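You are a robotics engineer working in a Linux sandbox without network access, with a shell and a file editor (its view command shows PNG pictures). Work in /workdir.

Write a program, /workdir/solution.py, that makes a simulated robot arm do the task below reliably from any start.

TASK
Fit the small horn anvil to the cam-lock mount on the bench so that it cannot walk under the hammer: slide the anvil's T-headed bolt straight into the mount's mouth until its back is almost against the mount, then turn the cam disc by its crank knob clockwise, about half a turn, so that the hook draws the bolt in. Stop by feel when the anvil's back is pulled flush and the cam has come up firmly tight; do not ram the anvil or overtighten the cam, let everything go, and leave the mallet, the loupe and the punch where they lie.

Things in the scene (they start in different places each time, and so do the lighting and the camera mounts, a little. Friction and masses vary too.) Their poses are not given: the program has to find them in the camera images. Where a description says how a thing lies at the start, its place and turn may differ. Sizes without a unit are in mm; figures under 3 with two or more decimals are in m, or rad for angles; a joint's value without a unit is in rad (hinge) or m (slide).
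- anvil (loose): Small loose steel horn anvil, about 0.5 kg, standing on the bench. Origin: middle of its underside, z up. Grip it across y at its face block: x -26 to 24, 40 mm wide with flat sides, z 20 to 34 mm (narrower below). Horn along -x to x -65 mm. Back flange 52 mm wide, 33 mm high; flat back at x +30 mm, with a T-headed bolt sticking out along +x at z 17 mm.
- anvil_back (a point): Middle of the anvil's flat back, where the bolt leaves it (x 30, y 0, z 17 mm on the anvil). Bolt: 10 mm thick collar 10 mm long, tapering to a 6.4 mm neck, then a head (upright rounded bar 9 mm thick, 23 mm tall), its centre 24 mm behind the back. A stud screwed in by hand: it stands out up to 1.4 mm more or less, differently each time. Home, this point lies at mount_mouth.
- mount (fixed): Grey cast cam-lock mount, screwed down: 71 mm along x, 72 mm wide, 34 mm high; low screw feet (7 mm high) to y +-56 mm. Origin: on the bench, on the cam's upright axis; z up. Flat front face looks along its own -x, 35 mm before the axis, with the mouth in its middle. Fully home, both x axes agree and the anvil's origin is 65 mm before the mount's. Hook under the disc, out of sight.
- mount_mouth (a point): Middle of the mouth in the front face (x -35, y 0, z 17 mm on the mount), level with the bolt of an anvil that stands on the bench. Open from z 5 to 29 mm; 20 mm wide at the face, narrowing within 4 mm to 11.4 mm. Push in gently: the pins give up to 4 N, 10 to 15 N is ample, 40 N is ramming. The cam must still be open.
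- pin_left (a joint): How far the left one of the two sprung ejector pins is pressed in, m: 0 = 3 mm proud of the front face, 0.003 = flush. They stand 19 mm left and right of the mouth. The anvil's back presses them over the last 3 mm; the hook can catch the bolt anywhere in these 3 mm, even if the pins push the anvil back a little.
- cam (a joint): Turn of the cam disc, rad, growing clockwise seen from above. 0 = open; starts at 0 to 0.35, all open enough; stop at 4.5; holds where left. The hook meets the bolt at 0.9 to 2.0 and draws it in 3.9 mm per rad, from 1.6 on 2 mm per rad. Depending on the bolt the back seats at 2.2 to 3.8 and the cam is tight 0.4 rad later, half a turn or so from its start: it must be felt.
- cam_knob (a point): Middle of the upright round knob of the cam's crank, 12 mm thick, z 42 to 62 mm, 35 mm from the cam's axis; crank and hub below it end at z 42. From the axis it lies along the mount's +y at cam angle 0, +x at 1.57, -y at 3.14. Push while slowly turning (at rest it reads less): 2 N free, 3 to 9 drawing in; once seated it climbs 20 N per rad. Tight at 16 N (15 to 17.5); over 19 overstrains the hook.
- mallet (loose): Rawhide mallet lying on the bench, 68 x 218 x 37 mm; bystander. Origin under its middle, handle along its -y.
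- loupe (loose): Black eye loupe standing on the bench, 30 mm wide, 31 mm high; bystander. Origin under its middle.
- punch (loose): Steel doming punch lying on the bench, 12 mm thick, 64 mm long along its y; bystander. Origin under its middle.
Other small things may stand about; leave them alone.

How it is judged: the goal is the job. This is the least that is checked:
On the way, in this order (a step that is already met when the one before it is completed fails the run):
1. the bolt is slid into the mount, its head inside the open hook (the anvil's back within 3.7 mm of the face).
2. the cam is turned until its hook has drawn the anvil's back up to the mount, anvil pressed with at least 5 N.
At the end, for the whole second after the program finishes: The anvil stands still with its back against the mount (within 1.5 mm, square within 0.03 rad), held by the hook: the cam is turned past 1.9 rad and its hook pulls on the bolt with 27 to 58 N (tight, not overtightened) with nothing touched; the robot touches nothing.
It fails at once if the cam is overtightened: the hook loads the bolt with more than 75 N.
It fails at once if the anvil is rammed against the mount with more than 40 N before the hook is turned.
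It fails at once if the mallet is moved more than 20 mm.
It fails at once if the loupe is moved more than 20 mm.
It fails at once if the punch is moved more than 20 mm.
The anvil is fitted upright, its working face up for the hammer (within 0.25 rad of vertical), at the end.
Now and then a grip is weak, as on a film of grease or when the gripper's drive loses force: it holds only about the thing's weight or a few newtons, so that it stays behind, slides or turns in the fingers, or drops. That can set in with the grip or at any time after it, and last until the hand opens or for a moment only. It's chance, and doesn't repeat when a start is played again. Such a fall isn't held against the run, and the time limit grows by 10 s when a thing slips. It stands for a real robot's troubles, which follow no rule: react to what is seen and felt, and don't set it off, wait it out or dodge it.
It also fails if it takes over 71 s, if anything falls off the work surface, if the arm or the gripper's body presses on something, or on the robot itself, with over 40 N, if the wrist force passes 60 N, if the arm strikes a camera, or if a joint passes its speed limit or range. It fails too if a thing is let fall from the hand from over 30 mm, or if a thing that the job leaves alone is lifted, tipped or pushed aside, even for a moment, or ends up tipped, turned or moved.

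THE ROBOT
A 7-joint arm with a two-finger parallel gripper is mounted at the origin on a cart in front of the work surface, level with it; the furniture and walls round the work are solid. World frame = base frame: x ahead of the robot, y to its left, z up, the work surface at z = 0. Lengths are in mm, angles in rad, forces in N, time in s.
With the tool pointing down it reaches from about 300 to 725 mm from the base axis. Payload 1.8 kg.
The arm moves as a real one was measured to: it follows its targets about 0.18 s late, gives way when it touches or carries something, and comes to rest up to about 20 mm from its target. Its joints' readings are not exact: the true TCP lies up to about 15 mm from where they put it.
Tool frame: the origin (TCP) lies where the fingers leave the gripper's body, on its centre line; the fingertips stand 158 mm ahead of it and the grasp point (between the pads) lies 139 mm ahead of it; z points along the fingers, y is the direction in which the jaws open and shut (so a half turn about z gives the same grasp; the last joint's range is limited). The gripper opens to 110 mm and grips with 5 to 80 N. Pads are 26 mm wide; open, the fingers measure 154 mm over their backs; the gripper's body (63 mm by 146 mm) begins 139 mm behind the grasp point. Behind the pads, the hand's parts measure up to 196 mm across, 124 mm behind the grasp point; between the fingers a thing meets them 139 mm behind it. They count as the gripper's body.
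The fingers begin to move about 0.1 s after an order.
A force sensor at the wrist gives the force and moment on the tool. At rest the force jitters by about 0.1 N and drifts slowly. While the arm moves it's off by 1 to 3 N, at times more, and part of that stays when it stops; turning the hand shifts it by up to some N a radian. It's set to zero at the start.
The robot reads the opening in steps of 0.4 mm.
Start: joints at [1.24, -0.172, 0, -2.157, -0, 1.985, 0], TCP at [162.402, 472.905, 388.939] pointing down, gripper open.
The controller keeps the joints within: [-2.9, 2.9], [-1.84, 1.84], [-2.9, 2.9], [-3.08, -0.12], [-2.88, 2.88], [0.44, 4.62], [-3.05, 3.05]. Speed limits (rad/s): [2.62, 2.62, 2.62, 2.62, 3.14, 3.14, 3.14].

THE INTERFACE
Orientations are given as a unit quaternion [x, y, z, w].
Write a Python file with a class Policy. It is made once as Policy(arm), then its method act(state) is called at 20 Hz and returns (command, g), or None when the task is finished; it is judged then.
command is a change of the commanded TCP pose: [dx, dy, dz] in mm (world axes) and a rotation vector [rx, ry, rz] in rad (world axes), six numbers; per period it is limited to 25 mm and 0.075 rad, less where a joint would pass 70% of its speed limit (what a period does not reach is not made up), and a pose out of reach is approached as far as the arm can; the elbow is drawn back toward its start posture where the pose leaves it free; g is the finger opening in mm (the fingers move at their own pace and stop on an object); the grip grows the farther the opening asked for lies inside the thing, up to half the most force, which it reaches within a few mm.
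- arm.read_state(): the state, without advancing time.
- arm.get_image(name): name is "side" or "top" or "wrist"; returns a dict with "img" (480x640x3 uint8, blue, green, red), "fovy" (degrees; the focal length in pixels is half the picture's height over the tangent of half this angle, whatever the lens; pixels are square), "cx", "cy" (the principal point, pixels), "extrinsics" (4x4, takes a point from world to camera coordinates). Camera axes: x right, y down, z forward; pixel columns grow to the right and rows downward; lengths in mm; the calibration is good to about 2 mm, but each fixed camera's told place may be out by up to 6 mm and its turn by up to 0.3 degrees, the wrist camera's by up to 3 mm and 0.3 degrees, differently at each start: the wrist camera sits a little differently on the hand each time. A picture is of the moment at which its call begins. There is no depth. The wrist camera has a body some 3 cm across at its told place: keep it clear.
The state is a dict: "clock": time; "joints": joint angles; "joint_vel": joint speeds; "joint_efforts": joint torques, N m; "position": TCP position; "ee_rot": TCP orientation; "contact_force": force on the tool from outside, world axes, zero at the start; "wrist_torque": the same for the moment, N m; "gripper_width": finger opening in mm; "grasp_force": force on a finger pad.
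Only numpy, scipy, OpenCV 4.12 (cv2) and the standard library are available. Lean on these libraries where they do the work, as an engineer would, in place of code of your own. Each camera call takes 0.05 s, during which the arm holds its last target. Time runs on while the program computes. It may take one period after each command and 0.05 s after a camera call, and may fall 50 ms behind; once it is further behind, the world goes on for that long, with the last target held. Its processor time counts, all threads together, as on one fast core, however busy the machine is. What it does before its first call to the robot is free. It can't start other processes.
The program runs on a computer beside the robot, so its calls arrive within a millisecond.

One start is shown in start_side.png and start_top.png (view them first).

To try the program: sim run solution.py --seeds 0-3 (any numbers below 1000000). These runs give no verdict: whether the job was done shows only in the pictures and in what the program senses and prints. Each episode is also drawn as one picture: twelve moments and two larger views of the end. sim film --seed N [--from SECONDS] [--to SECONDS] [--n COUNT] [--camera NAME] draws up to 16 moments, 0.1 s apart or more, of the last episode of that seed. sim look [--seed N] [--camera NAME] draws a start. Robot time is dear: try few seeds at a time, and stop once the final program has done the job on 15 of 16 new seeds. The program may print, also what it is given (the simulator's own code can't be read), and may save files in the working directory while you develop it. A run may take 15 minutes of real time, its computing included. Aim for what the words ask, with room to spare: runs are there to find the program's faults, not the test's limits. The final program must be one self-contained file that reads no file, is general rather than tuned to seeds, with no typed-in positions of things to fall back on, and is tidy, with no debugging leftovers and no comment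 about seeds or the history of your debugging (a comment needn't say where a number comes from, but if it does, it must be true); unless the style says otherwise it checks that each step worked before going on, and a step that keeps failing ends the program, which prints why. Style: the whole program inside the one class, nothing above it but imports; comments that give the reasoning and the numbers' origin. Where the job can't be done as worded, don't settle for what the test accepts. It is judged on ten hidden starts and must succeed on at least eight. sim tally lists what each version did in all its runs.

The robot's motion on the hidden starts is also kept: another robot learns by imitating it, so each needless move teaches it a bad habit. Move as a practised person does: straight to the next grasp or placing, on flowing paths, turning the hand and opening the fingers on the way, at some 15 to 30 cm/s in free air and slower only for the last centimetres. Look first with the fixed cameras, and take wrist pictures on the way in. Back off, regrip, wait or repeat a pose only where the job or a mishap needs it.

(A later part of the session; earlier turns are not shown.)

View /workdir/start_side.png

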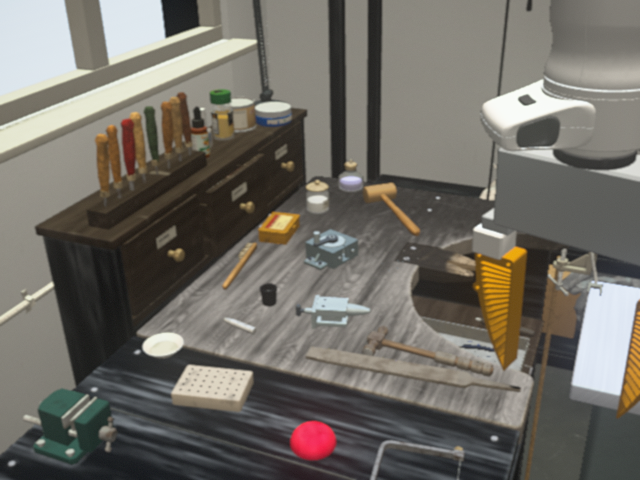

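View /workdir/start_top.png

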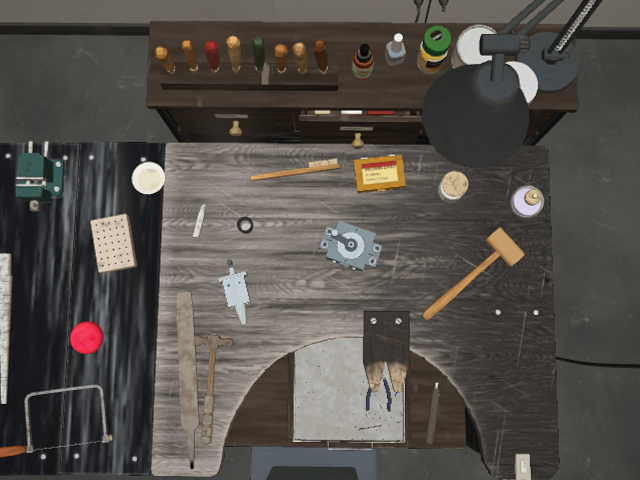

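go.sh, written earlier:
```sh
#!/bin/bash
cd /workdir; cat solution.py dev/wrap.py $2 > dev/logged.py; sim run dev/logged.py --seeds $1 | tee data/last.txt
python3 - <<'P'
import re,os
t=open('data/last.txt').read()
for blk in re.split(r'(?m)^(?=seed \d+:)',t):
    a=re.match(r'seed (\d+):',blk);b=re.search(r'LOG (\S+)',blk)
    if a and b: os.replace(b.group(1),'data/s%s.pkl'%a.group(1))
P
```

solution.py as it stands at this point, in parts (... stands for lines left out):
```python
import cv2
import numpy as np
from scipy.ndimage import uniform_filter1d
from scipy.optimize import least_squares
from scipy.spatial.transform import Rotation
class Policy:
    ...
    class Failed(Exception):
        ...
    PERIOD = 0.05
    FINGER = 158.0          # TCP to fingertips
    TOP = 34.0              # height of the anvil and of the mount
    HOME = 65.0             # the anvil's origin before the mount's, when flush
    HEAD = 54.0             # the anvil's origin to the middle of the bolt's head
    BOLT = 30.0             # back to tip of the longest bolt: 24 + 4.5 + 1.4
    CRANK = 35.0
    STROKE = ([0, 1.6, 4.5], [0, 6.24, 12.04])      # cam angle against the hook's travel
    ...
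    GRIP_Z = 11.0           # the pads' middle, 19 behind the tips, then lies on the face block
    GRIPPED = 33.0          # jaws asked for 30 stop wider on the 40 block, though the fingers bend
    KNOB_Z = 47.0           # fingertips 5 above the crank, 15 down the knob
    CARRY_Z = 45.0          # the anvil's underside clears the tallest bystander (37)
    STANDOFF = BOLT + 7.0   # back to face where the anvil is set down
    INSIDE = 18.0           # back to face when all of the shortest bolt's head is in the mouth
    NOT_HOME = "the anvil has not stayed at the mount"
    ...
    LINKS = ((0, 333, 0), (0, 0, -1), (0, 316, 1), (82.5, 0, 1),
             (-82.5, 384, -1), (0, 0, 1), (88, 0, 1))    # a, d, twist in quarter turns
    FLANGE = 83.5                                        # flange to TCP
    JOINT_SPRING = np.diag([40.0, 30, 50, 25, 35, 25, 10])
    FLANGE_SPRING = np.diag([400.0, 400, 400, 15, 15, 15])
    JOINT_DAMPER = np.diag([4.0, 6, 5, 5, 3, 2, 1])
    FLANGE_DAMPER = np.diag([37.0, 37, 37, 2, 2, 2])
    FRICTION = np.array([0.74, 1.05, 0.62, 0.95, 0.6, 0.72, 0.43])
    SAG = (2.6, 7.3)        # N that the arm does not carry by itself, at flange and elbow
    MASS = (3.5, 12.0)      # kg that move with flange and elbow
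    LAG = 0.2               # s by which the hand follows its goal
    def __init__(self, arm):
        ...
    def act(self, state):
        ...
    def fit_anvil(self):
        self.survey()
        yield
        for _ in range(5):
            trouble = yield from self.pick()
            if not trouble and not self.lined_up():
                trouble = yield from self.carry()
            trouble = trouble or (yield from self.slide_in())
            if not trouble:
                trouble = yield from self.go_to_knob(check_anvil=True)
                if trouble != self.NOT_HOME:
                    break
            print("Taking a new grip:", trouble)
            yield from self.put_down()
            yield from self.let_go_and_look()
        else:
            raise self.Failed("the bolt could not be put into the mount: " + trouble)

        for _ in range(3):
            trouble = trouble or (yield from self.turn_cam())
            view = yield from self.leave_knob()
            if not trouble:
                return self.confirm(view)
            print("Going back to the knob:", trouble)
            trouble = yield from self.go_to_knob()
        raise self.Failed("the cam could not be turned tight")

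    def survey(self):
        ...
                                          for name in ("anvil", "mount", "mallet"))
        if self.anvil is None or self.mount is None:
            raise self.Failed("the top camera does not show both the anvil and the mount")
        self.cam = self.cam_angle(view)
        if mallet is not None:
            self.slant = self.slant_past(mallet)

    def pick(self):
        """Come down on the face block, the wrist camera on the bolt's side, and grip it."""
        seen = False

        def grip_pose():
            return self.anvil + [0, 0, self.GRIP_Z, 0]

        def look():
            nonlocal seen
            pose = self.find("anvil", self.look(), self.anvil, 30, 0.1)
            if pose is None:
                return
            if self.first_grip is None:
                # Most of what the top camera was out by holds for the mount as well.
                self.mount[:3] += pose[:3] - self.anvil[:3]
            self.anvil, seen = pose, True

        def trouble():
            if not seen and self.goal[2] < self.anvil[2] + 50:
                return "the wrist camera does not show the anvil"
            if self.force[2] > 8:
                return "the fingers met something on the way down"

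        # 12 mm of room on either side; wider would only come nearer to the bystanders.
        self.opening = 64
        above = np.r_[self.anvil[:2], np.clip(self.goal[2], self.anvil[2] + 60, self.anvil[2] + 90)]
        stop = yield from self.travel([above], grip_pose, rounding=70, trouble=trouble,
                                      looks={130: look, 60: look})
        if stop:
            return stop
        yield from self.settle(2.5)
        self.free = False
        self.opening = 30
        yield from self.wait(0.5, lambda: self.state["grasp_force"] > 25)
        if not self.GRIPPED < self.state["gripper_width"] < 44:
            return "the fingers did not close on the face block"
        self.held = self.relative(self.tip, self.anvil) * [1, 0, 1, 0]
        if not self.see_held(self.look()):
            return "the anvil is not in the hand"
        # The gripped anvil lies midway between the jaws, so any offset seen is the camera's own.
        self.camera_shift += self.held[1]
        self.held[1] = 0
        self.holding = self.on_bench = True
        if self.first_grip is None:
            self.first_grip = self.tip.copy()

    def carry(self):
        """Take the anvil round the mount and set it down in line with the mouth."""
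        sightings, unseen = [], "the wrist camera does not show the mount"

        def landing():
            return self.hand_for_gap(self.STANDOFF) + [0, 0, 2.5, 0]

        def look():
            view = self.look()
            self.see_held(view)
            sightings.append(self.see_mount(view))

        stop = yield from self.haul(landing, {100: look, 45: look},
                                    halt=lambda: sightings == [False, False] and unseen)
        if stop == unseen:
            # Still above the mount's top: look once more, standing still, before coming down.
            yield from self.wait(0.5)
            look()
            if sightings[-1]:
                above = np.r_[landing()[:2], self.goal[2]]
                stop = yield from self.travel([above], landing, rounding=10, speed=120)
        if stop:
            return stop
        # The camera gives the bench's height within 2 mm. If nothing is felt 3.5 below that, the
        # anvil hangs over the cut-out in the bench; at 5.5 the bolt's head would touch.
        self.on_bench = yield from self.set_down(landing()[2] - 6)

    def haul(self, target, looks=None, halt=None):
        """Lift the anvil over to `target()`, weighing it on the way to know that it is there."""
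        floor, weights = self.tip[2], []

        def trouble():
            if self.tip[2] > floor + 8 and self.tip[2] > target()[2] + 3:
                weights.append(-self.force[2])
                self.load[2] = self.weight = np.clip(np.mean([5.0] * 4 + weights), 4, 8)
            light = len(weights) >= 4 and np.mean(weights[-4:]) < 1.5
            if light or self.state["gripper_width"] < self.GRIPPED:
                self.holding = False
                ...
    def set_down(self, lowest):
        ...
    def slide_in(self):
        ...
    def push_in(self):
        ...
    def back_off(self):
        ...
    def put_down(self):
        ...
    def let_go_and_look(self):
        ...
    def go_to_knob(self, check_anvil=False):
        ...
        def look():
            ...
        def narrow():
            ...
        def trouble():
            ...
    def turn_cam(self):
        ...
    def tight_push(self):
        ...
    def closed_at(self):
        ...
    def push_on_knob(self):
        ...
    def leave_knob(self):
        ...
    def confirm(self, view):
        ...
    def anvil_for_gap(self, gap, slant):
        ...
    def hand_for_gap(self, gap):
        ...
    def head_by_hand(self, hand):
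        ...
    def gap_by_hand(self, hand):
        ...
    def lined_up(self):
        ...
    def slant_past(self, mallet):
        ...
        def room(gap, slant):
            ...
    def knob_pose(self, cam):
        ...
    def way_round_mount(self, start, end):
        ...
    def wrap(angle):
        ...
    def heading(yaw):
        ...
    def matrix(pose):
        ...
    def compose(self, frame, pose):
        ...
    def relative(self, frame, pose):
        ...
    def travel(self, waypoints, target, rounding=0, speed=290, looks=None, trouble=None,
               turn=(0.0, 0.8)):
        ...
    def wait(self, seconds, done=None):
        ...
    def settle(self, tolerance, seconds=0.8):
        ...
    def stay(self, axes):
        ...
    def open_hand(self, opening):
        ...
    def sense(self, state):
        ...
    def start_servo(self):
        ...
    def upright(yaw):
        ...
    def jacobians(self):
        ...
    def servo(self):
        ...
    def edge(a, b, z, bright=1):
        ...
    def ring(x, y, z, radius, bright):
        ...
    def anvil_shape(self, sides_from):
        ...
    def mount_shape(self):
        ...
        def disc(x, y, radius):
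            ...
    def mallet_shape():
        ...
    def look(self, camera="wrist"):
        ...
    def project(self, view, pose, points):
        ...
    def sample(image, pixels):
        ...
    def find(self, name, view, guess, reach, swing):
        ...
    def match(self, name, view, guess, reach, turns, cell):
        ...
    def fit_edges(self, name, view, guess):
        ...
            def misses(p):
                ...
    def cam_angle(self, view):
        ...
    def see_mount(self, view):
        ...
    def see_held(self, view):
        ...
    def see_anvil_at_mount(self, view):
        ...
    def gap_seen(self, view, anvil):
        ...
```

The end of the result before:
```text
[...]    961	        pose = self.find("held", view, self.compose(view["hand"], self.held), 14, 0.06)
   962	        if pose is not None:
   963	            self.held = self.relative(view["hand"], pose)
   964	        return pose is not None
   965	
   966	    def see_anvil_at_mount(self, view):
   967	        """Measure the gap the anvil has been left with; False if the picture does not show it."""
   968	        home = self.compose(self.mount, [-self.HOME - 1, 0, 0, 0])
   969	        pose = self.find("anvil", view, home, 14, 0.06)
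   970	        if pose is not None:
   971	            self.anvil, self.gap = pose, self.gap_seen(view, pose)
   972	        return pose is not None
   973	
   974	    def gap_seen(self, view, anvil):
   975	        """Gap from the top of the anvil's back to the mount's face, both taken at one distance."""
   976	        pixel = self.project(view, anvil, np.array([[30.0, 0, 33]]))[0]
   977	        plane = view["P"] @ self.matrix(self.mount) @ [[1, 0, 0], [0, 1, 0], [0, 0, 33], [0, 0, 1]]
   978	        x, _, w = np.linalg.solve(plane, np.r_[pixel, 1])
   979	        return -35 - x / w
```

```bash
cd /workdir && python3 - <<'EOF'
s=open('solution.py').read()
old=s[s.index("    def pick(self):"):s.index("        def trouble():\n            if not seen")]
new='''    def pick(self, rough):
        """Come down on the face block, the wrist camera on the bolt's side, and grip it.

        `rough` says that only the top camera has seen the anvil so far. At speed the wrist
        camera's picture is too blurred for edges, so glances at the anvil's patches steer the hand
        over it; the edges give the height and the exact pose once the hand is coming straight down.
        """
        seen = not rough

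        def grip_pose():
            return self.anvil + [0, 0, self.GRIP_Z, 0]

        def correct(pose):
            nonlocal seen
            if rough:   # most of what the top camera was out by holds for the mount as well
                self.mount[:3] += pose[:3] - self.anvil[:3]
            self.anvil, seen = pose, True

        def glance():
            pose, score = self.match("anvil", self.look(), self.anvil, 30, [-0.04, 0, 0.04], 1.5)
            if score > 0.6:
                correct(pose)

        def look():
            pose = self.find("anvil", self.look(), self.anvil, 30, 0.1)
            if pose is not None:
                correct(pose)

'''
s=s.replace(old,new)
s=s.replace('''        stop = yield from self.travel([above], grip_pose, rounding=70, trouble=trouble,
                                      looks={130: look, 60: look})
''','''        looks = {130: glance, 60: glance, 20: look} if rough else {20: look}
        stop = yield from self.travel([above], grip_pose, rounding=70, looks=looks, trouble=trouble)
''')
s=s.replace('''        for _ in range(5):
            trouble = yield from self.pick()
''','''        for attempt in range(5):
            trouble = yield from self.pick(rough=attempt == 0)
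''')
open('solution.py','w').write(s)
EOF
awk 'length>100' solution.py; python3 -m pyflakes solution.py; cat dev/go.sh; cat dev/show.py | head -60; ls dev
```

```text
#!/bin/bash
cd /workdir; cat solution.py dev/wrap.py $2 > dev/logged.py; sim run dev/logged.py --seeds $1 | tee data/last.txt
python3 - <<'P'
import re,os
t=open('data/last.txt').read()
for blk in re.split(r'(?m)^(?=seed \d+:)',t):
    a=re.match(r'seed (\d+):',blk);b=re.search(r'LOG (\S+)',blk)
    if a and b: os.replace(b.group(1),'data/s%s.pkl'%a.group(1))
P
import sys,pickle;sys.path[:0]=['.','dev']
import numpy as np,cv2
from plot import plot
from solution import Policy
from scipy.spatial.transform import Rotation as R
np.set_printoptions(precision=2,suppress=True,linewidth=200)
L,I,E=pickle.load(open('data/s%s.pkl'%sys.argv[1],'rb'));p=Policy(None);p.sense=lambda s:None
G=lambda k:np.array([l[k] for l in L]);t=G('clock');tip=G('tip');goal=G('goal')
ph=''
for l in L:
    if l['phase']!=ph: ph=l['phase'];print('%.2f'%l['clock'],ph,l['tip'],'held',l['held'])
for e in E: print('  %.2f im%d'%e[:2],e[2],e[4][:3],'%.3f'%e[4][3],'share %.2f'%e[5],'moved',(e[4]-e[3])[:3])
due=np.array([np.interp(t-.2,t,goal[:,k]) for k in range(4)]).T;e=tip-due
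tilt=np.array([(R.from_quat(l['ee_rot'])*p.upright(l['tip'][3]).inv()).as_rotvec()[:2] for l in L])
F=G('force');c,s=np.cos(tip[:,3]),np.sin(tip[:,3]);Ft=np.c_[F[:,0]*c+F[:,1]*s,-F[:,0]*s+F[:,1]*c,F[:,2]]
plot([('z',t,np.clip(np.c_[tip[:,2],due[:,2]],0,100)),('speed',t,np.linalg.norm(np.gradient(tip[:,:3],t,axis=0),axis=1)),('err',t,np.clip(e[:,:3],-10,10)),('tilt,yaw',t,np.clip(np.c_[tilt,e[:,3]],-.04,.04)),('F hand axes',t,Ft),('torque',t,G('wrist_torque')),('width,grasp',t,np.c_[np.minimum(G('gripper_width'),70),G('grasp_force')]),('cam',t,G('cam'))],H=180)
class A:
    def read_state(s): return s.st
    def get_image(s,n): return s.im
p.arm=a=A();out=[]
for k,(n,st,im) in enumerate(I):
    a.st,a.im=st,im;v=p.look(n);img=im['img'].copy()
    for e in E:
        if e[1]==k:
            for u in p.project(v,e[4],p.shapes[e[2]]['edges'][:,:3]): cv2.circle(img,tuple(np.round(np.clip(u,-9,999)).astype(int)),0,(0,0,255),-1)
    cv2.putText(img,'%d %.2f'%(k,st['clock']),(130,25),0,.7,(0,255,0),2);out.append(img[:400,120:520])
out+=[out[0]*0]*(-len(out)%5)
cv2.imwrite('m2.png',np.vstack([np.hstack(out[i:i+5]) for i in range(0,len(out),5)]))
accept.py
armsim.py
bys.py
calib.py
cam.py
clear.py
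dbg.py
endpic.py
feat.py
fit1.py
fit2.py
fit3.py
go.sh
holes.py
inj_at.py
inj_back.py
inj_drop.py
inj_pics.py
inj_pull.py
inj_same.py
inj_tmp.py
inj_weak.py
keep.py
kin.py
knee.py
land.py
logged.py
meas.py
plot.py
probe0.py
probe1.py
refind.py
refind_old.py
rule.py
show.py
solution_v30.py
speed.py
surv.py
tservo.py
tvis.py
v.py
v12.py
wrap.py
zcal.py
```

```bash
cd /workdir && dev/go.sh 406 && python3 dev/show.py 406
```

```text
seed 406: ran (15.9 s, 0.55 s of it while the program computed)
  peaks (forces smoothed over 0.04 s; joint_speed as a share of its limit): {'wrist_N': 12.3, 'joint_speed': 0.46}
  printed:
    8.00 gap 1.72  yaw -0.000 cam 0.22
    8.50 gap 1.59  yaw -0.000 cam 0.24
    Turned with 12.0 N to 0.76 rad past closing.
    14.50 gap -0.09  yaw -0.005 cam 3.04
    The cam is tight at 3.04 rad and the gap is -0.1 mm.
    bite 1.62 peak 12.4 LOG data/r_1799223572117.pkl t=14.5
seed 406 drawn, picture: /workdir/pics/film_55_406.png
1 run
0.65 pick/travel [162.17 472.24 226.4    1.24] held None
3.15 pick/settle/wait [561.45 196.52  18.26   0.48] held None
3.30 pick/wait [560.45 196.94  14.58   0.48] held None
3.60 carry/haul/travel [559.4  199.03  14.05   0.48] held [-0.08  0.   -8.51 -0.01]
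5.60 carry/set_down [474.75 -44.59  22.87  -0.01] held [ 0.05  0.03 -8.58 -0.  ]
6.20 slide_in/push_in/travel [475.97 -43.84  15.59  -0.01] held [-0.17  0.1  -9.17 -0.  ]
6.25 slide_in/push_in [475.78 -43.97  14.88  -0.01] held [-0.17  0.1  -9.17 -0.  ]
8.00 slide_in/open_hand/wait [510.17 -43.23  13.53  -0.  ] held [ 0.07  0.04 -8.34 -0.01]
8.20 go_to_knob/travel [510.14 -43.09  13.82  -0.  ] held [ 0.07  0.04 -8.34 -0.01]
9.80 go_to_knob/settle/wait [584.82  -8.99  60.97   1.32] held [ 0.07  0.04 -8.34 -0.01]
9.90 turn_cam/wait [582.41  -9.12  54.22   1.32] held [ 0.07  0.04 -8.34 -0.01]
10.00 turn_cam [582.91  -9.18  53.18   1.32] held [ 0.07  0.04 -8.34 -0.01]
13.60 turn_cam/open_hand/wait [576.29 -81.71  53.65  -1.62] held [ 0.07  0.04 -8.34 -0.01]
13.80 leave_knob/travel [575.69 -81.73  52.96  -1.62] held [ 0.07  0.04 -8.34 -0.01]
14.30 leave_knob/wait [576.02 -81.61  81.07  -1.61] held [ 0.07  0.04 -8.34 -0.01]
14.50  [575.74 -82.08  86.93  -1.61] held [ 0.07  0.04 -8.34 -0.01]
  2.90 im3 anvil [559.67 198.58   3.03] 0.478 share 0.75 moved [-2.24  1.93  3.03]
  3.60 im4 held [559.88 197.87   5.54] 0.475 share 1.00 moved [ 0.49 -1.23  2.51]
  4.85 im5 held [512.96  49.    49.89] 0.119 share 1.00 moved [ 0.26 -0.01  0.44]
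  4.85 im5 mount [577.37 -42.8    8.96] -0.007 share 0.62 moved [-4.3   0.33  5.93]
  4.85 im5 mount [577.1  -44.23  11.36] -0.008 share 0.69 moved [0.13 3.19 8.34]
  5.15 im6 held [490.99 -11.26  51.92] 0.014 share 1.00 moved [-0.13  0.07 -0.52]
  5.15 im6 mount [576.15 -45.15   8.81] -0.011 share 0.48 moved [-0.95 -0.92 -2.55]
  5.15 im6 mount [575.96 -48.87   9.42] -0.011 share 0.50 moved [ 0.47 -1.7  -1.95]
  6.20 im7 mount [576.32 -43.08   4.52] -0.009 share 0.93 moved [-0.78  1.15 -6.84]
  6.20 im7 held [476.02 -43.63   7.21] -0.011 share 1.00 moved [-0.21  0.08 -0.59]
  8.00 im8 mount [576.64 -43.69   4.98] -0.007 share 0.93 moved [ 0.33 -0.61  0.46]
  8.00 im8 held [510.   -43.18   5.25] -0.008 share 1.00 moved [ 0.24 -0.07  0.83]
  8.50 im9 mount [576.33 -43.86   5.55] -0.007 share 0.93 moved [-0.32 -0.17  0.57]
  8.50 im9 anvil [509.66 -43.43   5.21] -0.007 share 1.00 moved [-0.67 -0.03 -0.34]
  14.50 im10 mount [574.03 -48.33   4.35] -0.010 share 0.95 moved [-2.3  -4.47 -1.21]
  14.50 im10 anvil [509.12 -47.51   4.35] -0.015 share 1.00 moved [1.09 0.15 0.01]
```

```bash
cd /workdir && python3 - <<'EOF'
s=open('solution.py').read()
old='''        self.on_bench = yield from self.set_down(landing()[2] - 6)

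'''
new='''        self.on_bench = yield from self.set_down(landing()[2] - 6)
        if not self.on_bench:   # unless blur made the bench look higher: ask a sharp picture
            look()
            self.on_bench = yield from self.set_down(landing()[2] - 6)

'''
assert s.count(old)==1
s=s.replace(old,new)
open('solution.py','w').write(s)
EOF
cat dev/inj_drop.py; dev/go.sh 406 && python3 dev/show.py 406 | head -32; dev/go.sh 35 && python3 dev/show.py 35 | head -32
```

```text
def INJECT(s,r):
    ph=s.L[-1]['phase']
    if 'carry' in ph and not hasattr(s,'t0'): s.t0=s.clock
    if hasattr(s,'t0') and 1.05<s.clock-s.t0<1.3 : return r[0],46
    return r
seed 406: ran (15.64 s, 0.49 s of it while the program computed)
  peaks (forces smoothed over 0.04 s; joint_speed as a share of its limit): {'wrist_N': 11.76, 'joint_speed': 0.44}
  printed:
    7.84 gap 1.46  yaw 0.002 cam 0.22
    8.34 gap 0.98  yaw 0.004 cam 0.24
    Turned with 11.3 N to 0.81 rad past closing.
    14.24 gap -0.07  yaw -0.008 cam 3.04
    The cam is tight at 3.04 rad and the gap is -0.1 mm.
    bite 1.88 peak 11.8 LOG data/r_1799223609434.pkl t=14.2
seed 406 drawn, picture: /workdir/pics/film_56_406.png
1 run
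0.59 pick/travel [162.17 472.24 226.4    1.24] held None
3.09 pick/settle/wait [561.45 196.54  18.27   0.48] held None
3.24 pick/wait [560.44 196.96  14.58   0.48] held None
3.54 carry/haul/travel [559.39 199.06  14.06   0.48] held [-0.08  0.   -8.47 -0.01]
5.54 carry/set_down [473.33 -49.86  20.82  -0.01] held [ 0.07 -0.02 -8.52 -0.  ]
6.19 slide_in/push_in [474.87 -47.89  13.14  -0.01] held [-0.28  0.21 -9.4  -0.01]
7.84 slide_in/open_hand/wait [510.74 -43.    13.52   0.  ] held [-0.03  0.06 -8.48 -0.01]
8.04 go_to_knob/travel [510.74 -42.73  13.71   0.  ] held [-0.03  0.06 -8.48 -0.01]
9.64 go_to_knob/settle/wait [584.85  -8.96  59.94   1.32] held [-0.03  0.06 -8.48 -0.01]
9.69 turn_cam/wait [583.66  -9.    55.79   1.32] held [-0.03  0.06 -8.48 -0.01]
9.79 turn_cam [582.63  -9.07  52.14   1.32] held [-0.03  0.06 -8.48 -0.01]
13.34 turn_cam/open_hand/wait [576.29 -81.83  53.35  -1.62] held [-0.03  0.06 -8.48 -0.01]
13.54 leave_knob/travel [575.67 -81.67  52.82  -1.62] held [-0.03  0.06 -8.48 -0.01]
14.04 leave_knob/wait [575.86 -81.65  81.19  -1.61] held [-0.03  0.06 -8.48 -0.01]
14.24  [575.59 -81.92  87.06  -1.61] held [-0.03  0.06 -8.48 -0.01]
  2.84 im3 anvil [559.68 198.59   3.04] 0.479 share 0.75 moved [-2.23  1.94  3.04]
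  3.54 im4 held [559.88 197.9    5.58] 0.476 share 1.00 moved [ 0.49 -1.23  2.55]
  4.79 im5 held [513.03  49.04  49.94] 0.119 share 1.00 moved [0.22 0.   0.33]
  4.79 im5 mount [577.27 -42.4   10.05] -0.008 share 0.56 moved [-4.41  0.71  7.01]
  4.79 im5 mount [577.1  -44.2   11.53] -0.008 share 0.66 moved [0.11 3.2  8.5 ]
  5.09 im6 held [491.14 -11.24  52.24] 0.014 share 1.00 moved [-0.08  0.   -0.37]
  5.09 im6 mount [576.23 -44.18   8.52] -0.009 share 0.38 moved [-0.87  0.02 -3.01]
  5.09 im6 mount [575.97 -49.2    9.02] -0.014 share 0.56 moved [ 0.48 -2.06 -2.51]
  6.14 im7 held [474.91 -47.65   4.68] -0.017 share 1.00 moved [-0.27  0.23 -0.73]
  6.14 im7 mount [575.53 -49.09  -4.65] -0.009 share 0.00 moved [ -0.44   0.11 -13.68]
  6.14 im7 mount [576.2  -42.98   4.47] -0.008 share 0.93 moved [ 0.14  0.22 -4.56]
  6.19 im8 mount [576.21 -43.03   4.53] -0.010 share 0.93 moved [ 0.01 -0.04  0.06]
  6.19 im8 held [474.59 -47.6    3.77] -0.020 share 1.00 moved [-0.08  0.01 -0.16]
  7.84 im9 mount [576.73 -43.69   5.  ] -0.008 share 0.93 moved [ 0.52 -0.66  0.46]
  7.84 im9 held [510.31 -42.94   5.11] -0.005 share 1.00 moved [ 0.25 -0.14  0.92]
  8.34 im10 mount [576.35 -43.82   5.7 ] -0.007 share 0.74 moved [-0.38 -0.13  0.71]
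  8.34 im10 anvil [510.17 -43.18   4.91] -0.003 share 1.00 moved [-0.18  0.16 -0.79]
seed 35: ran (17.25 s, 0.5 s of it while the program computed)
  peaks (forces smoothed over 0.04 s; joint_speed as a share of its limit): {'wrist_N': 12.65, 'joint_speed': 0.43}
  printed:
    8.90 gap 1.48  yaw -0.003 cam 0.22
    9.40 gap 3.28  yaw -0.001 cam 0.30
    Turned with 12.4 N to 0.68 rad past closing.
    15.85 gap -0.04  yaw -0.004 cam 4.04
    The cam is tight at 4.04 rad and the gap is -0.0 mm.
    bite 1.73 peak 12.7 LOG data/r_1799223635714.pkl t=15.8
seed 35 drawn, picture: /workdir/pics/film_57_35.png
1 run
0.60 pick/travel [162.18 472.24 226.4    1.24] held None
3.20 pick/settle/wait [606.86 240.6   18.16   0.43] held None
3.25 pick/wait [607.05 240.9   17.2    0.43] held None
3.55 carry/haul/travel [606.42 242.46  16.92   0.43] held [ -0.09   0.   -12.01  -0.  ]
6.15 carry/set_down [399.72 -35.    17.97   0.31] held [  0.5   -0.08 -11.1    0.  ]
6.75 slide_in/push_in/travel [400.1  -34.86   9.23   0.31] held [  0.24   0.03 -11.7   -0.  ]
6.90 slide_in/push_in/wait [400.25 -34.8    9.38   0.31] held [  0.24   0.03 -11.7   -0.  ]
7.15 slide_in/push_in [400.66 -33.97  15.06   0.31] held [  0.24   0.03 -11.7   -0.  ]
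8.90 slide_in/open_hand/wait [433.19 -22.82  15.13   0.31] held [  0.1    0.08 -12.17  -0.  ]
9.10 go_to_knob/travel [433.26 -23.44  15.48   0.31] held [  0.1    0.08 -12.17  -0.  ]
10.70 go_to_knob/settle/wait [495.93  30.78  57.33   1.59] held [  0.1    0.08 -12.17  -0.  ]
10.75 turn_cam/wait [493.92  30.54  53.46   1.59] held [  0.1    0.08 -12.17  -0.  ]
10.85 turn_cam [494.31  30.49  50.66   1.59] held [  0.1    0.08 -12.17  -0.  ]
14.95 turn_cam/open_hand/wait [476.38 -33.77  50.84  -2.16] held [  0.1    0.08 -12.17  -0.  ]
15.15 leave_knob/travel [476.47 -32.61  50.84  -2.16] held [  0.1    0.08 -12.17  -0.  ]
15.65 leave_knob/wait [478.57 -31.45  79.29  -2.15] held [  0.1    0.08 -12.17  -0.  ]
15.85  [477.69 -31.96  84.58  -2.15] held [  0.1    0.08 -12.17  -0.  ]
  2.90 im3 anvil [606.21 242.77   5.08] 0.431 share 0.99 moved [0.8  0.55 5.08]
  3.55 im4 held [606.28 242.56   4.96] 0.434 share 1.00 moved [-0.07  0.08 -0.13]
  5.40 im5 held [408.79  63.53  49.96] 0.318 share 1.00 moved [0.56 0.09 0.95]
  5.40 im5 mount [497.63  -2.34   4.08] 0.311 share 0.95 moved [-3.97  2.27 -1.  ]
  5.70 im6 held [402.49   1.27  49.73] 0.312 share 1.00 moved [ 0.03  0.02 -0.04]
  5.70 im6 mount [496.81  -2.92   3.71] 0.314 share 0.93 moved [-0.83 -0.58 -0.38]
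  6.70 im7 held [400.75 -34.7   -0.84] 0.309 share 1.00 moved [-0.35  0.02 -0.66]
  6.70 im7 mount [495.97  -2.22   3.03] 0.316 share 0.93 moved [-0.84  0.7  -0.67]
  6.75 im8 mount [495.99  -2.23   3.01] 0.313 share 0.93 moved [ 0.03 -0.02 -0.03]
  6.75 im8 held [400.51 -34.64  -1.68] 0.311 share 1.00 moved [0.06 0.   0.06]
  8.90 im9 mount [496.41  -2.9    3.49] 0.314 share 0.95 moved [ 0.42 -0.66  0.48]
  8.90 im9 held [432.88 -22.83   3.05] 0.311 share 1.00 moved [-0.15  0.   -0.47]
  9.40 im10 mount [496.21  -3.02   3.23] 0.314 share 0.95 moved [-0.2  -0.13 -0.26]
  9.40 im10 anvil [430.15 -23.91  -0.78] 0.313 share 0.97 moved [-3.28 -0.53 -4.01]
  15.85 im11 mount [497.87  -4.17   4.15] 0.318 share 0.96 moved [ 1.66 -1.15  0.92]
```

```bash
cd /workdir && cat dev/cam.py; python3 dev/cam.py 35 406; sim tally | tail -30
```

View /workdir/m2.png

```text
import sys,pickle;sys.path[:0]=['.','dev']
import numpy as np
from plot import plot
np.set_printoptions(precision=2,suppress=True,linewidth=200)
P=[]
for s in sys.argv[1:]:
    L,I,E=pickle.load(open('data/s%s.pkl'%s,'rb'));L=[l for l in L if 'turn_cam' in l['phase']]
    r=[]
    for l in L:
        a=l['mount'][3]-l['cam'];t=np.array([np.cos(a),np.sin(a),0]);n=np.array([-t[1],t[0],0])
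        r.append([l['clock'],l['cam'],-l['force']@t,2*l['grasp_force'],l['wrist_torque']@n/.325,l['force']@n,l['force'][2],l['gripper_width'],np.linalg.norm(l['load'])])
    r=np.array(r)
    if len(sys.argv)==2: print(r)
    P.append((s,r[:,1],np.clip(r[:,2:6],-5,20)))
plot(P,W=1400,H=max(170,700//len(P)))
versions 1-21: 30 runs
version 22, dev/logged.py: 1 runs, on seeds 2; peak wrist force 50 N, highest fall 0 mm, largest shift of a thing to be left alone 0 mm
version 23, dev/logged.py: 1 runs, on seeds 2; peak wrist force 14 N, highest fall 0 mm, largest shift of a thing to be left alone 0 mm
version 24, dev/logged.py: 1 runs, on seeds 3; peak wrist force 49 N, highest fall 0 mm, largest shift of a thing to be left alone 0 mm
version 25, dev/logged.py: 1 runs, on seeds 35; peak wrist force 52 N, highest fall 0 mm, largest shift of a thing to be left alone 0 mm
version 26, dev/logged.py: 1 runs, on seeds 4; peak wrist force 15 N, highest fall 0 mm, largest shift of a thing to be left alone 0 mm
version 27, dev/logged.py: 1 runs, on seeds 1; peak wrist force 51 N, highest fall 0 mm, largest shift of a thing to be left alone 0 mm
version 28, dev/logged.py: 4 runs, on seeds 100-103; peak wrist force 15 N, highest fall 2 mm, largest shift of a thing to be left alone 17 mm
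version 29, dev/logged.py: 4 runs, on seeds 103,226,233,317; peak wrist force 12 N, highest fall 0 mm, largest shift of a thing to be left alone 0 mm
version 30, solution.py: 8 runs, on seeds 400-407; peak wrist force 12 N, highest fall 0 mm, largest shift of a thing to be left alone 0 mm
version 31, dev/logged.py: 2 runs, on seeds 405-406; peak wrist force 12 N, highest fall 0 mm, largest shift of a thing to be left alone 0 mm
version 32, dev/logged.py: 1 runs, on seeds 406; peak wrist force 12 N, highest fall 0 mm, largest shift of a thing to be left alone 0 mm
version 33, dev/logged.py: 2 runs, on seeds 35,406; peak wrist force 13 N, highest fall 0 mm, largest shift of a thing to be left alone 0 mm
The program as it stands hasn't run.
```

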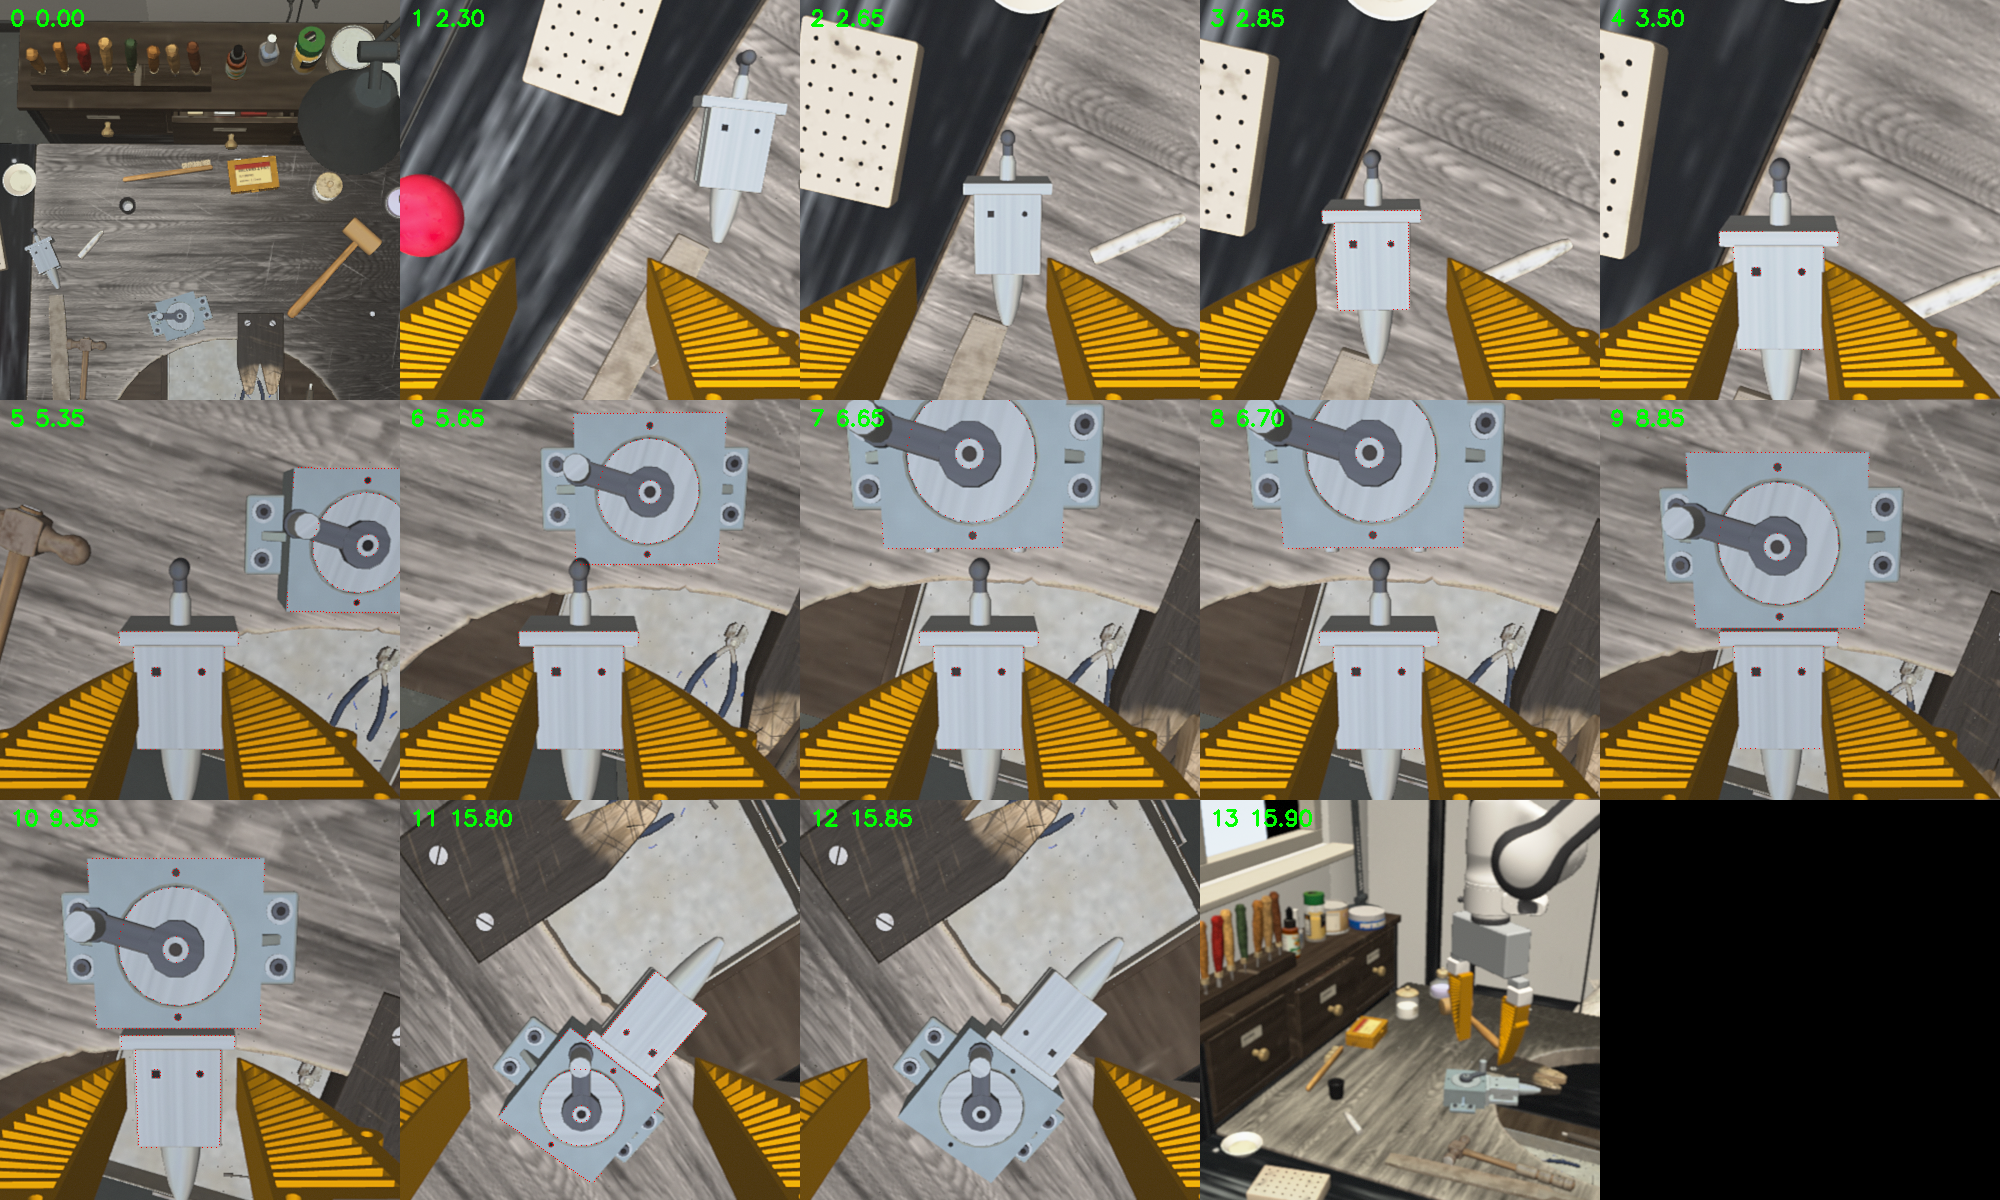

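```bash
cd /workdir && python3 dev/cam.py 35 | awk 'NR%2==1'; cat dev/inj_pull.py; cat dev/rule.py; cat dev/knee.py; ls data | head -100
```

View /workdir/m.png

```text
[[10.75  0.3   0.2   0.    0.34 -0.68 -1.31 34.02  0.  ]
 [10.85  0.3  -0.39  0.   -0.05 -0.74 -0.18 34.02  0.  ]
 [10.95  0.29 -0.21  0.    0.25 -0.3  -0.13 17.77  0.  ]
 [11.05  0.29 -0.9   0.54 -0.48 -0.72  0.22 14.36  0.12]
 [11.15  0.34 -0.41  0.    0.08 -0.18 -0.33 13.99  0.09]
 [11.25  0.4   1.44  1.6   1.67 -1.26  1.18 13.99  0.43]
 [11.35  0.41  2.11  2.    2.47 -1.33  1.7  13.99  1.13]
 [11.45  0.52  2.37  2.34  2.65 -1.6  -0.27 13.99  1.72]
 [11.55  0.64  2.68  2.78  2.87 -0.76 -0.45 13.99  2.13]
 [11.65  0.75  2.77  2.76  2.89 -0.54 -0.1  13.99  2.34]
 [11.75  0.88  3.8   3.16  3.19 -1.04 -0.24 13.99  2.52]
 [11.85  0.98  3.09  3.37  3.65  0.85 -0.92 13.99  2.76]
 [11.95  1.11  3.01  3.67  3.93  0.34 -1.12 13.99  2.98]
 [12.05  1.25  3.17  3.67  3.86  0.92 -1.18 13.99  3.14]
 [12.15  1.38  4.03  3.55  3.81  0.61 -0.75 13.99  3.16]
 [12.25  1.5   3.75  3.64  3.91 -0.1  -0.6  13.99  3.16]
 [12.35  1.63  3.7   3.74  3.96  0.34 -1.09 13.99  3.19]
 [12.45  1.75  3.92  3.83  4.04  0.23 -1.24 13.99  3.25]
 [12.55  1.87  4.41  4.38  4.64  1.71 -1.19 13.99  3.49]
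 [12.65  1.98  4.07  4.41  4.75  0.75 -1.98 13.99  3.75]
 [12.75  2.09  5.48  4.98  5.38  0.22  0.59 13.99  4.06]
 [12.85  2.2   5.47  5.22  5.48  0.84 -0.11 13.99  4.33]
 [12.95  2.32  6.51  5.53  5.86  2.78 -2.08 13.99  4.6 ]
 [13.05  2.45  5.46  5.58  5.94  1.49 -1.34 13.99  4.8 ]
 [13.15  2.58  6.41  5.36  5.69  1.88 -0.89 13.99  4.83]
 [13.25  2.7   6.9   5.36  5.85  1.33 -1.48 13.99  4.8 ]
 [13.35  2.82  6.06  5.44  5.83  0.97 -1.52 13.99  4.8 ]
 [13.45  2.93  6.33  5.57  5.92  1.44 -1.72 13.99  4.82]
 [13.55  3.05  7.36  5.82  6.2   1.28 -1.81 13.99  4.94]
 [13.65  3.17  7.49  6.23  6.56  0.55 -1.   13.99  5.18]
 [13.75  3.29  7.84  6.58  6.98  0.92 -0.82 13.99  5.49]
 [13.85  3.4   7.91  6.92  7.33  0.56 -0.89 13.99  5.85]
 [13.95  3.51  9.21  7.82  8.29  0.6  -2.19 13.99  6.42]
 [14.05  3.6   9.62  8.74  9.22  0.31 -1.15 13.99  7.02]
 [14.15  3.71 11.07  9.46  9.97  0.62 -1.95 13.99  7.6 ]
 [14.25  3.79 10.7  10.16 10.72  0.92 -1.73 13.99  8.32]
 [14.35  3.86 11.78 10.67 11.26  1.03 -1.03 13.99  8.74]
 [14.45  3.93 12.67 12.32 13.01  0.81 -2.43 13.99  9.64]
 [14.55  3.99 11.87 11.03 12.    0.97 -0.2  13.99  9.75]
 [14.65  4.05 13.85 12.73 13.53 -0.6  -1.83 13.99  5.07]
 [14.75  4.05 10.84 10.91 11.26  0.86  0.01 13.99  0.  ]
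 [14.85  4.05  4.15  3.36  3.6  -1.08 -2.33 13.99  0.  ]
 [14.95  4.05  1.41  0.    0.44 -1.25  0.44 13.99  0.  ]
 [15.05  4.05  1.23  0.    0.29 -0.63  0.18 13.99  0.  ]
P1=Policy
class Policy(P1):
    def fit_anvil(s):
        yield from P1.fit_anvil(s)
        s.GRIP_Z=6;s.first_grip=s.tip.copy();print('CAM %.2f'%s.cam)
        up=np.r_[s.anvil[:2],s.anvil[2]+85,s.anvil[3]];s.opening=64
        yield from s.travel([],lambda:up)
        yield from s.pick()
        ax=s.heading(s.mount[3]);s.yielding=np.array([[0,0,1.],ax]);s.load[2]=s.weight;o=[]
        for f in [0,8,16,24,30,36,41,46,50,54,54,44,36,28,20,10,0]:
            s.load[:2]=-f*ax[:2]
            for i in range(5):
                s.load[2]+=.12*np.clip(s.force[2]+s.weight-.5,-3,3);yield
            v=s.look();s.see_mount(v);s.see_held(v);a=s.compose(v['hand'],s.held)
            o.append('%.0f:%.2f'%(s.force@ax,Base.gap_seen(s,v,a)))
            if f>7 and s.force@ax<f*.3: break
        print('PULL',' '.join(o));s.load[:]=0
        yield from s.wait(.3)
        yield from s.open_hand(54)
import sys,pickle;sys.path[:0]=['.','dev']
import numpy as np
from solution import Policy
from scipy.spatial.transform import Rotation as R
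class A:
    def read_state(s): return s.st
    def get_image(s,n): return s.im
a=A();p=Policy(a);p.sense=lambda s:None
for s in sys.argv[1:]:
    L,I,E=pickle.load(open('data/s%s.pkl'%s,'rb'));T=[l for l in L if l['phase'].endswith('turn_cam')]
    t0=T[0]['clock'];e=[e for e in E if e[2]=='anvil' and e[0]<t0 and e[5]>.5][-1];m=[x for x in E if x[1]==e[1] and x[2]=='mount'][-1]
    _,a.st,a.im=I[e[1]];v=p.look();p.mount=p.fit_edges('mount',v,m[4])[0];gap=p.gap_seen(v,p.fit_edges('anvil',v,e[4])[0])
    push=0;strong=0;bite=0;An,D=[0,1.6,5],[0,6.24,13.04]
    for l in T:
        p.state=l;p.cam=l['cam'];p.mount=l['mount'];p.force=l['force'];p.turned=R.from_quat(l['ee_rot']).as_matrix()
        push+=.6*(p.push_on_knob()-push)
        if p.cam>.8: strong=max(strong,push)
        if push<4 and strong<5: bite=p.cam
        seat=np.interp(np.interp(bite-.08,An,D)+gap,D,An)
        lim=np.clip(11.2-10*(p.cam-seat-.8),9.8,13) if p.cam>2 else 16
        if push>=lim: break
    print('%-7s gap %.2f bite %.2f seat %.2f stop %.2f past %.2f push %.1f %s'%(s,gap,bite,seat,p.cam,p.cam-seat,push,'' if push>=lim else 'NOT REACHED'))
import sys,pickle;sys.path[:0]=['.','dev']
import numpy as np
from solution import Policy
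from plot import plot
np.set_printoptions(precision=2,suppress=True,linewidth=200)
class A:
    def read_state(s): return s.st
    def get_image(s,n): return s.im
a=A();p=Policy(a);p.sense=lambda s:None;P=[]
for s in sys.argv[1:]:
    L,I,E=pickle.load(open('data/s%s.pkl'%s,'rb'));T=[l for l in L if l['phase'].endswith('turn_cam')]
    t0=T[0]['clock'];e=[e for e in E if e[2]=='anvil' and e[0]<t0 and e[5]>.5][-1];m=[x for x in E if x[1]==e[1] and x[2]=='mount'][-1]
    _,a.st,a.im=I[e[1]];v=p.look();p.mount=p.fit_edges('mount',v,m[4])[0];gap=p.gap_seen(v,p.fit_edges('anvil',v,e[4])[0])
    fin=[e for e in E if e[2]=='anvil' and e[0]>T[-1]['clock'] and e[5]>.5]
    c=np.array([l['cam'] for l in T]);g=np.array([max(2*l['grasp_force'],0) for l in T]);k=g>1;c=np.maximum.accumulate(c[k]);g=g[k]
    gr=np.arange(.5,c[-1],.01);G=np.interp(gr,c,g);Gs=np.convolve(np.pad(G,7,'edge'),np.ones(15)/15,'valid')
    free=np.median(G[gr<.9]);bite=gr[np.argmax(G>free+1.2)]
    draw=lambda x:3.9*min(x,1.6)+2*max(x-1.6,0)
    d=draw(bite-.07)+gap;th0=d/3.9 if d<6.24 else 1.6+(d-6.24)/2
    at=lambda x:np.interp(x,gr,Gs,right=np.nan);last=lambda f:gr[np.where(Gs<f)[0][-1]]-th0
    pl=at(th0+.1)
    print('%-6s gap %.2f free %.1f bite %.2f th0 %.2f end %.2f | push at +.1 .5 .7 .9 1.1'%(s,gap,free,bite,th0,c[-1]-th0),np.array([at(th0+x) for x in(.1,.5,.7,.9,1.1)]),'| cross pl+1.5, pl+3, 9.5, 11',np.array([last(f) for f in(pl+1.5,pl+3,9.5,11)]))
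    P.append(np.interp(np.arange(-1.2,1.5,.01),gr-th0,Gs,right=0))
plot([('push vs angle past seat',np.arange(-1.2,1.5,.01),np.array(P).T[:,i:i+4]) for i in range(0,len(P),4)],W=1400,H=260)
acc.pkl
bys.pkl
cq.pkl
feat.pkl
last.txt
p0_1799216728073.pkl
p0_1799216728299.pkl
p1.pkl
s0.pkl
s1.pkl
s100.pkl
s101.pkl
s102.pkl
s103.pkl
s16.pkl
s17.pkl
s1cal.pkl
s1full.pkl
s2.pkl
s22.pkl
s226.pkl
s233.pkl
s27.pkl
s27a.pkl
s2fast.pkl
s2grip.pkl
s2low.pkl
s2mid.pkl
s2six.pkl
s2slow.pkl
s3.pkl
s31.pkl
s317.pkl
s33.pkl
s35.pkl
s35cal.pkl
s35full.pkl
s3cal.pkl
s3full.pkl
s4.pkl
s405.pkl
s406.pkl
s4cal.pkl
s4full.pkl
s5.pkl
s6.pkl
```

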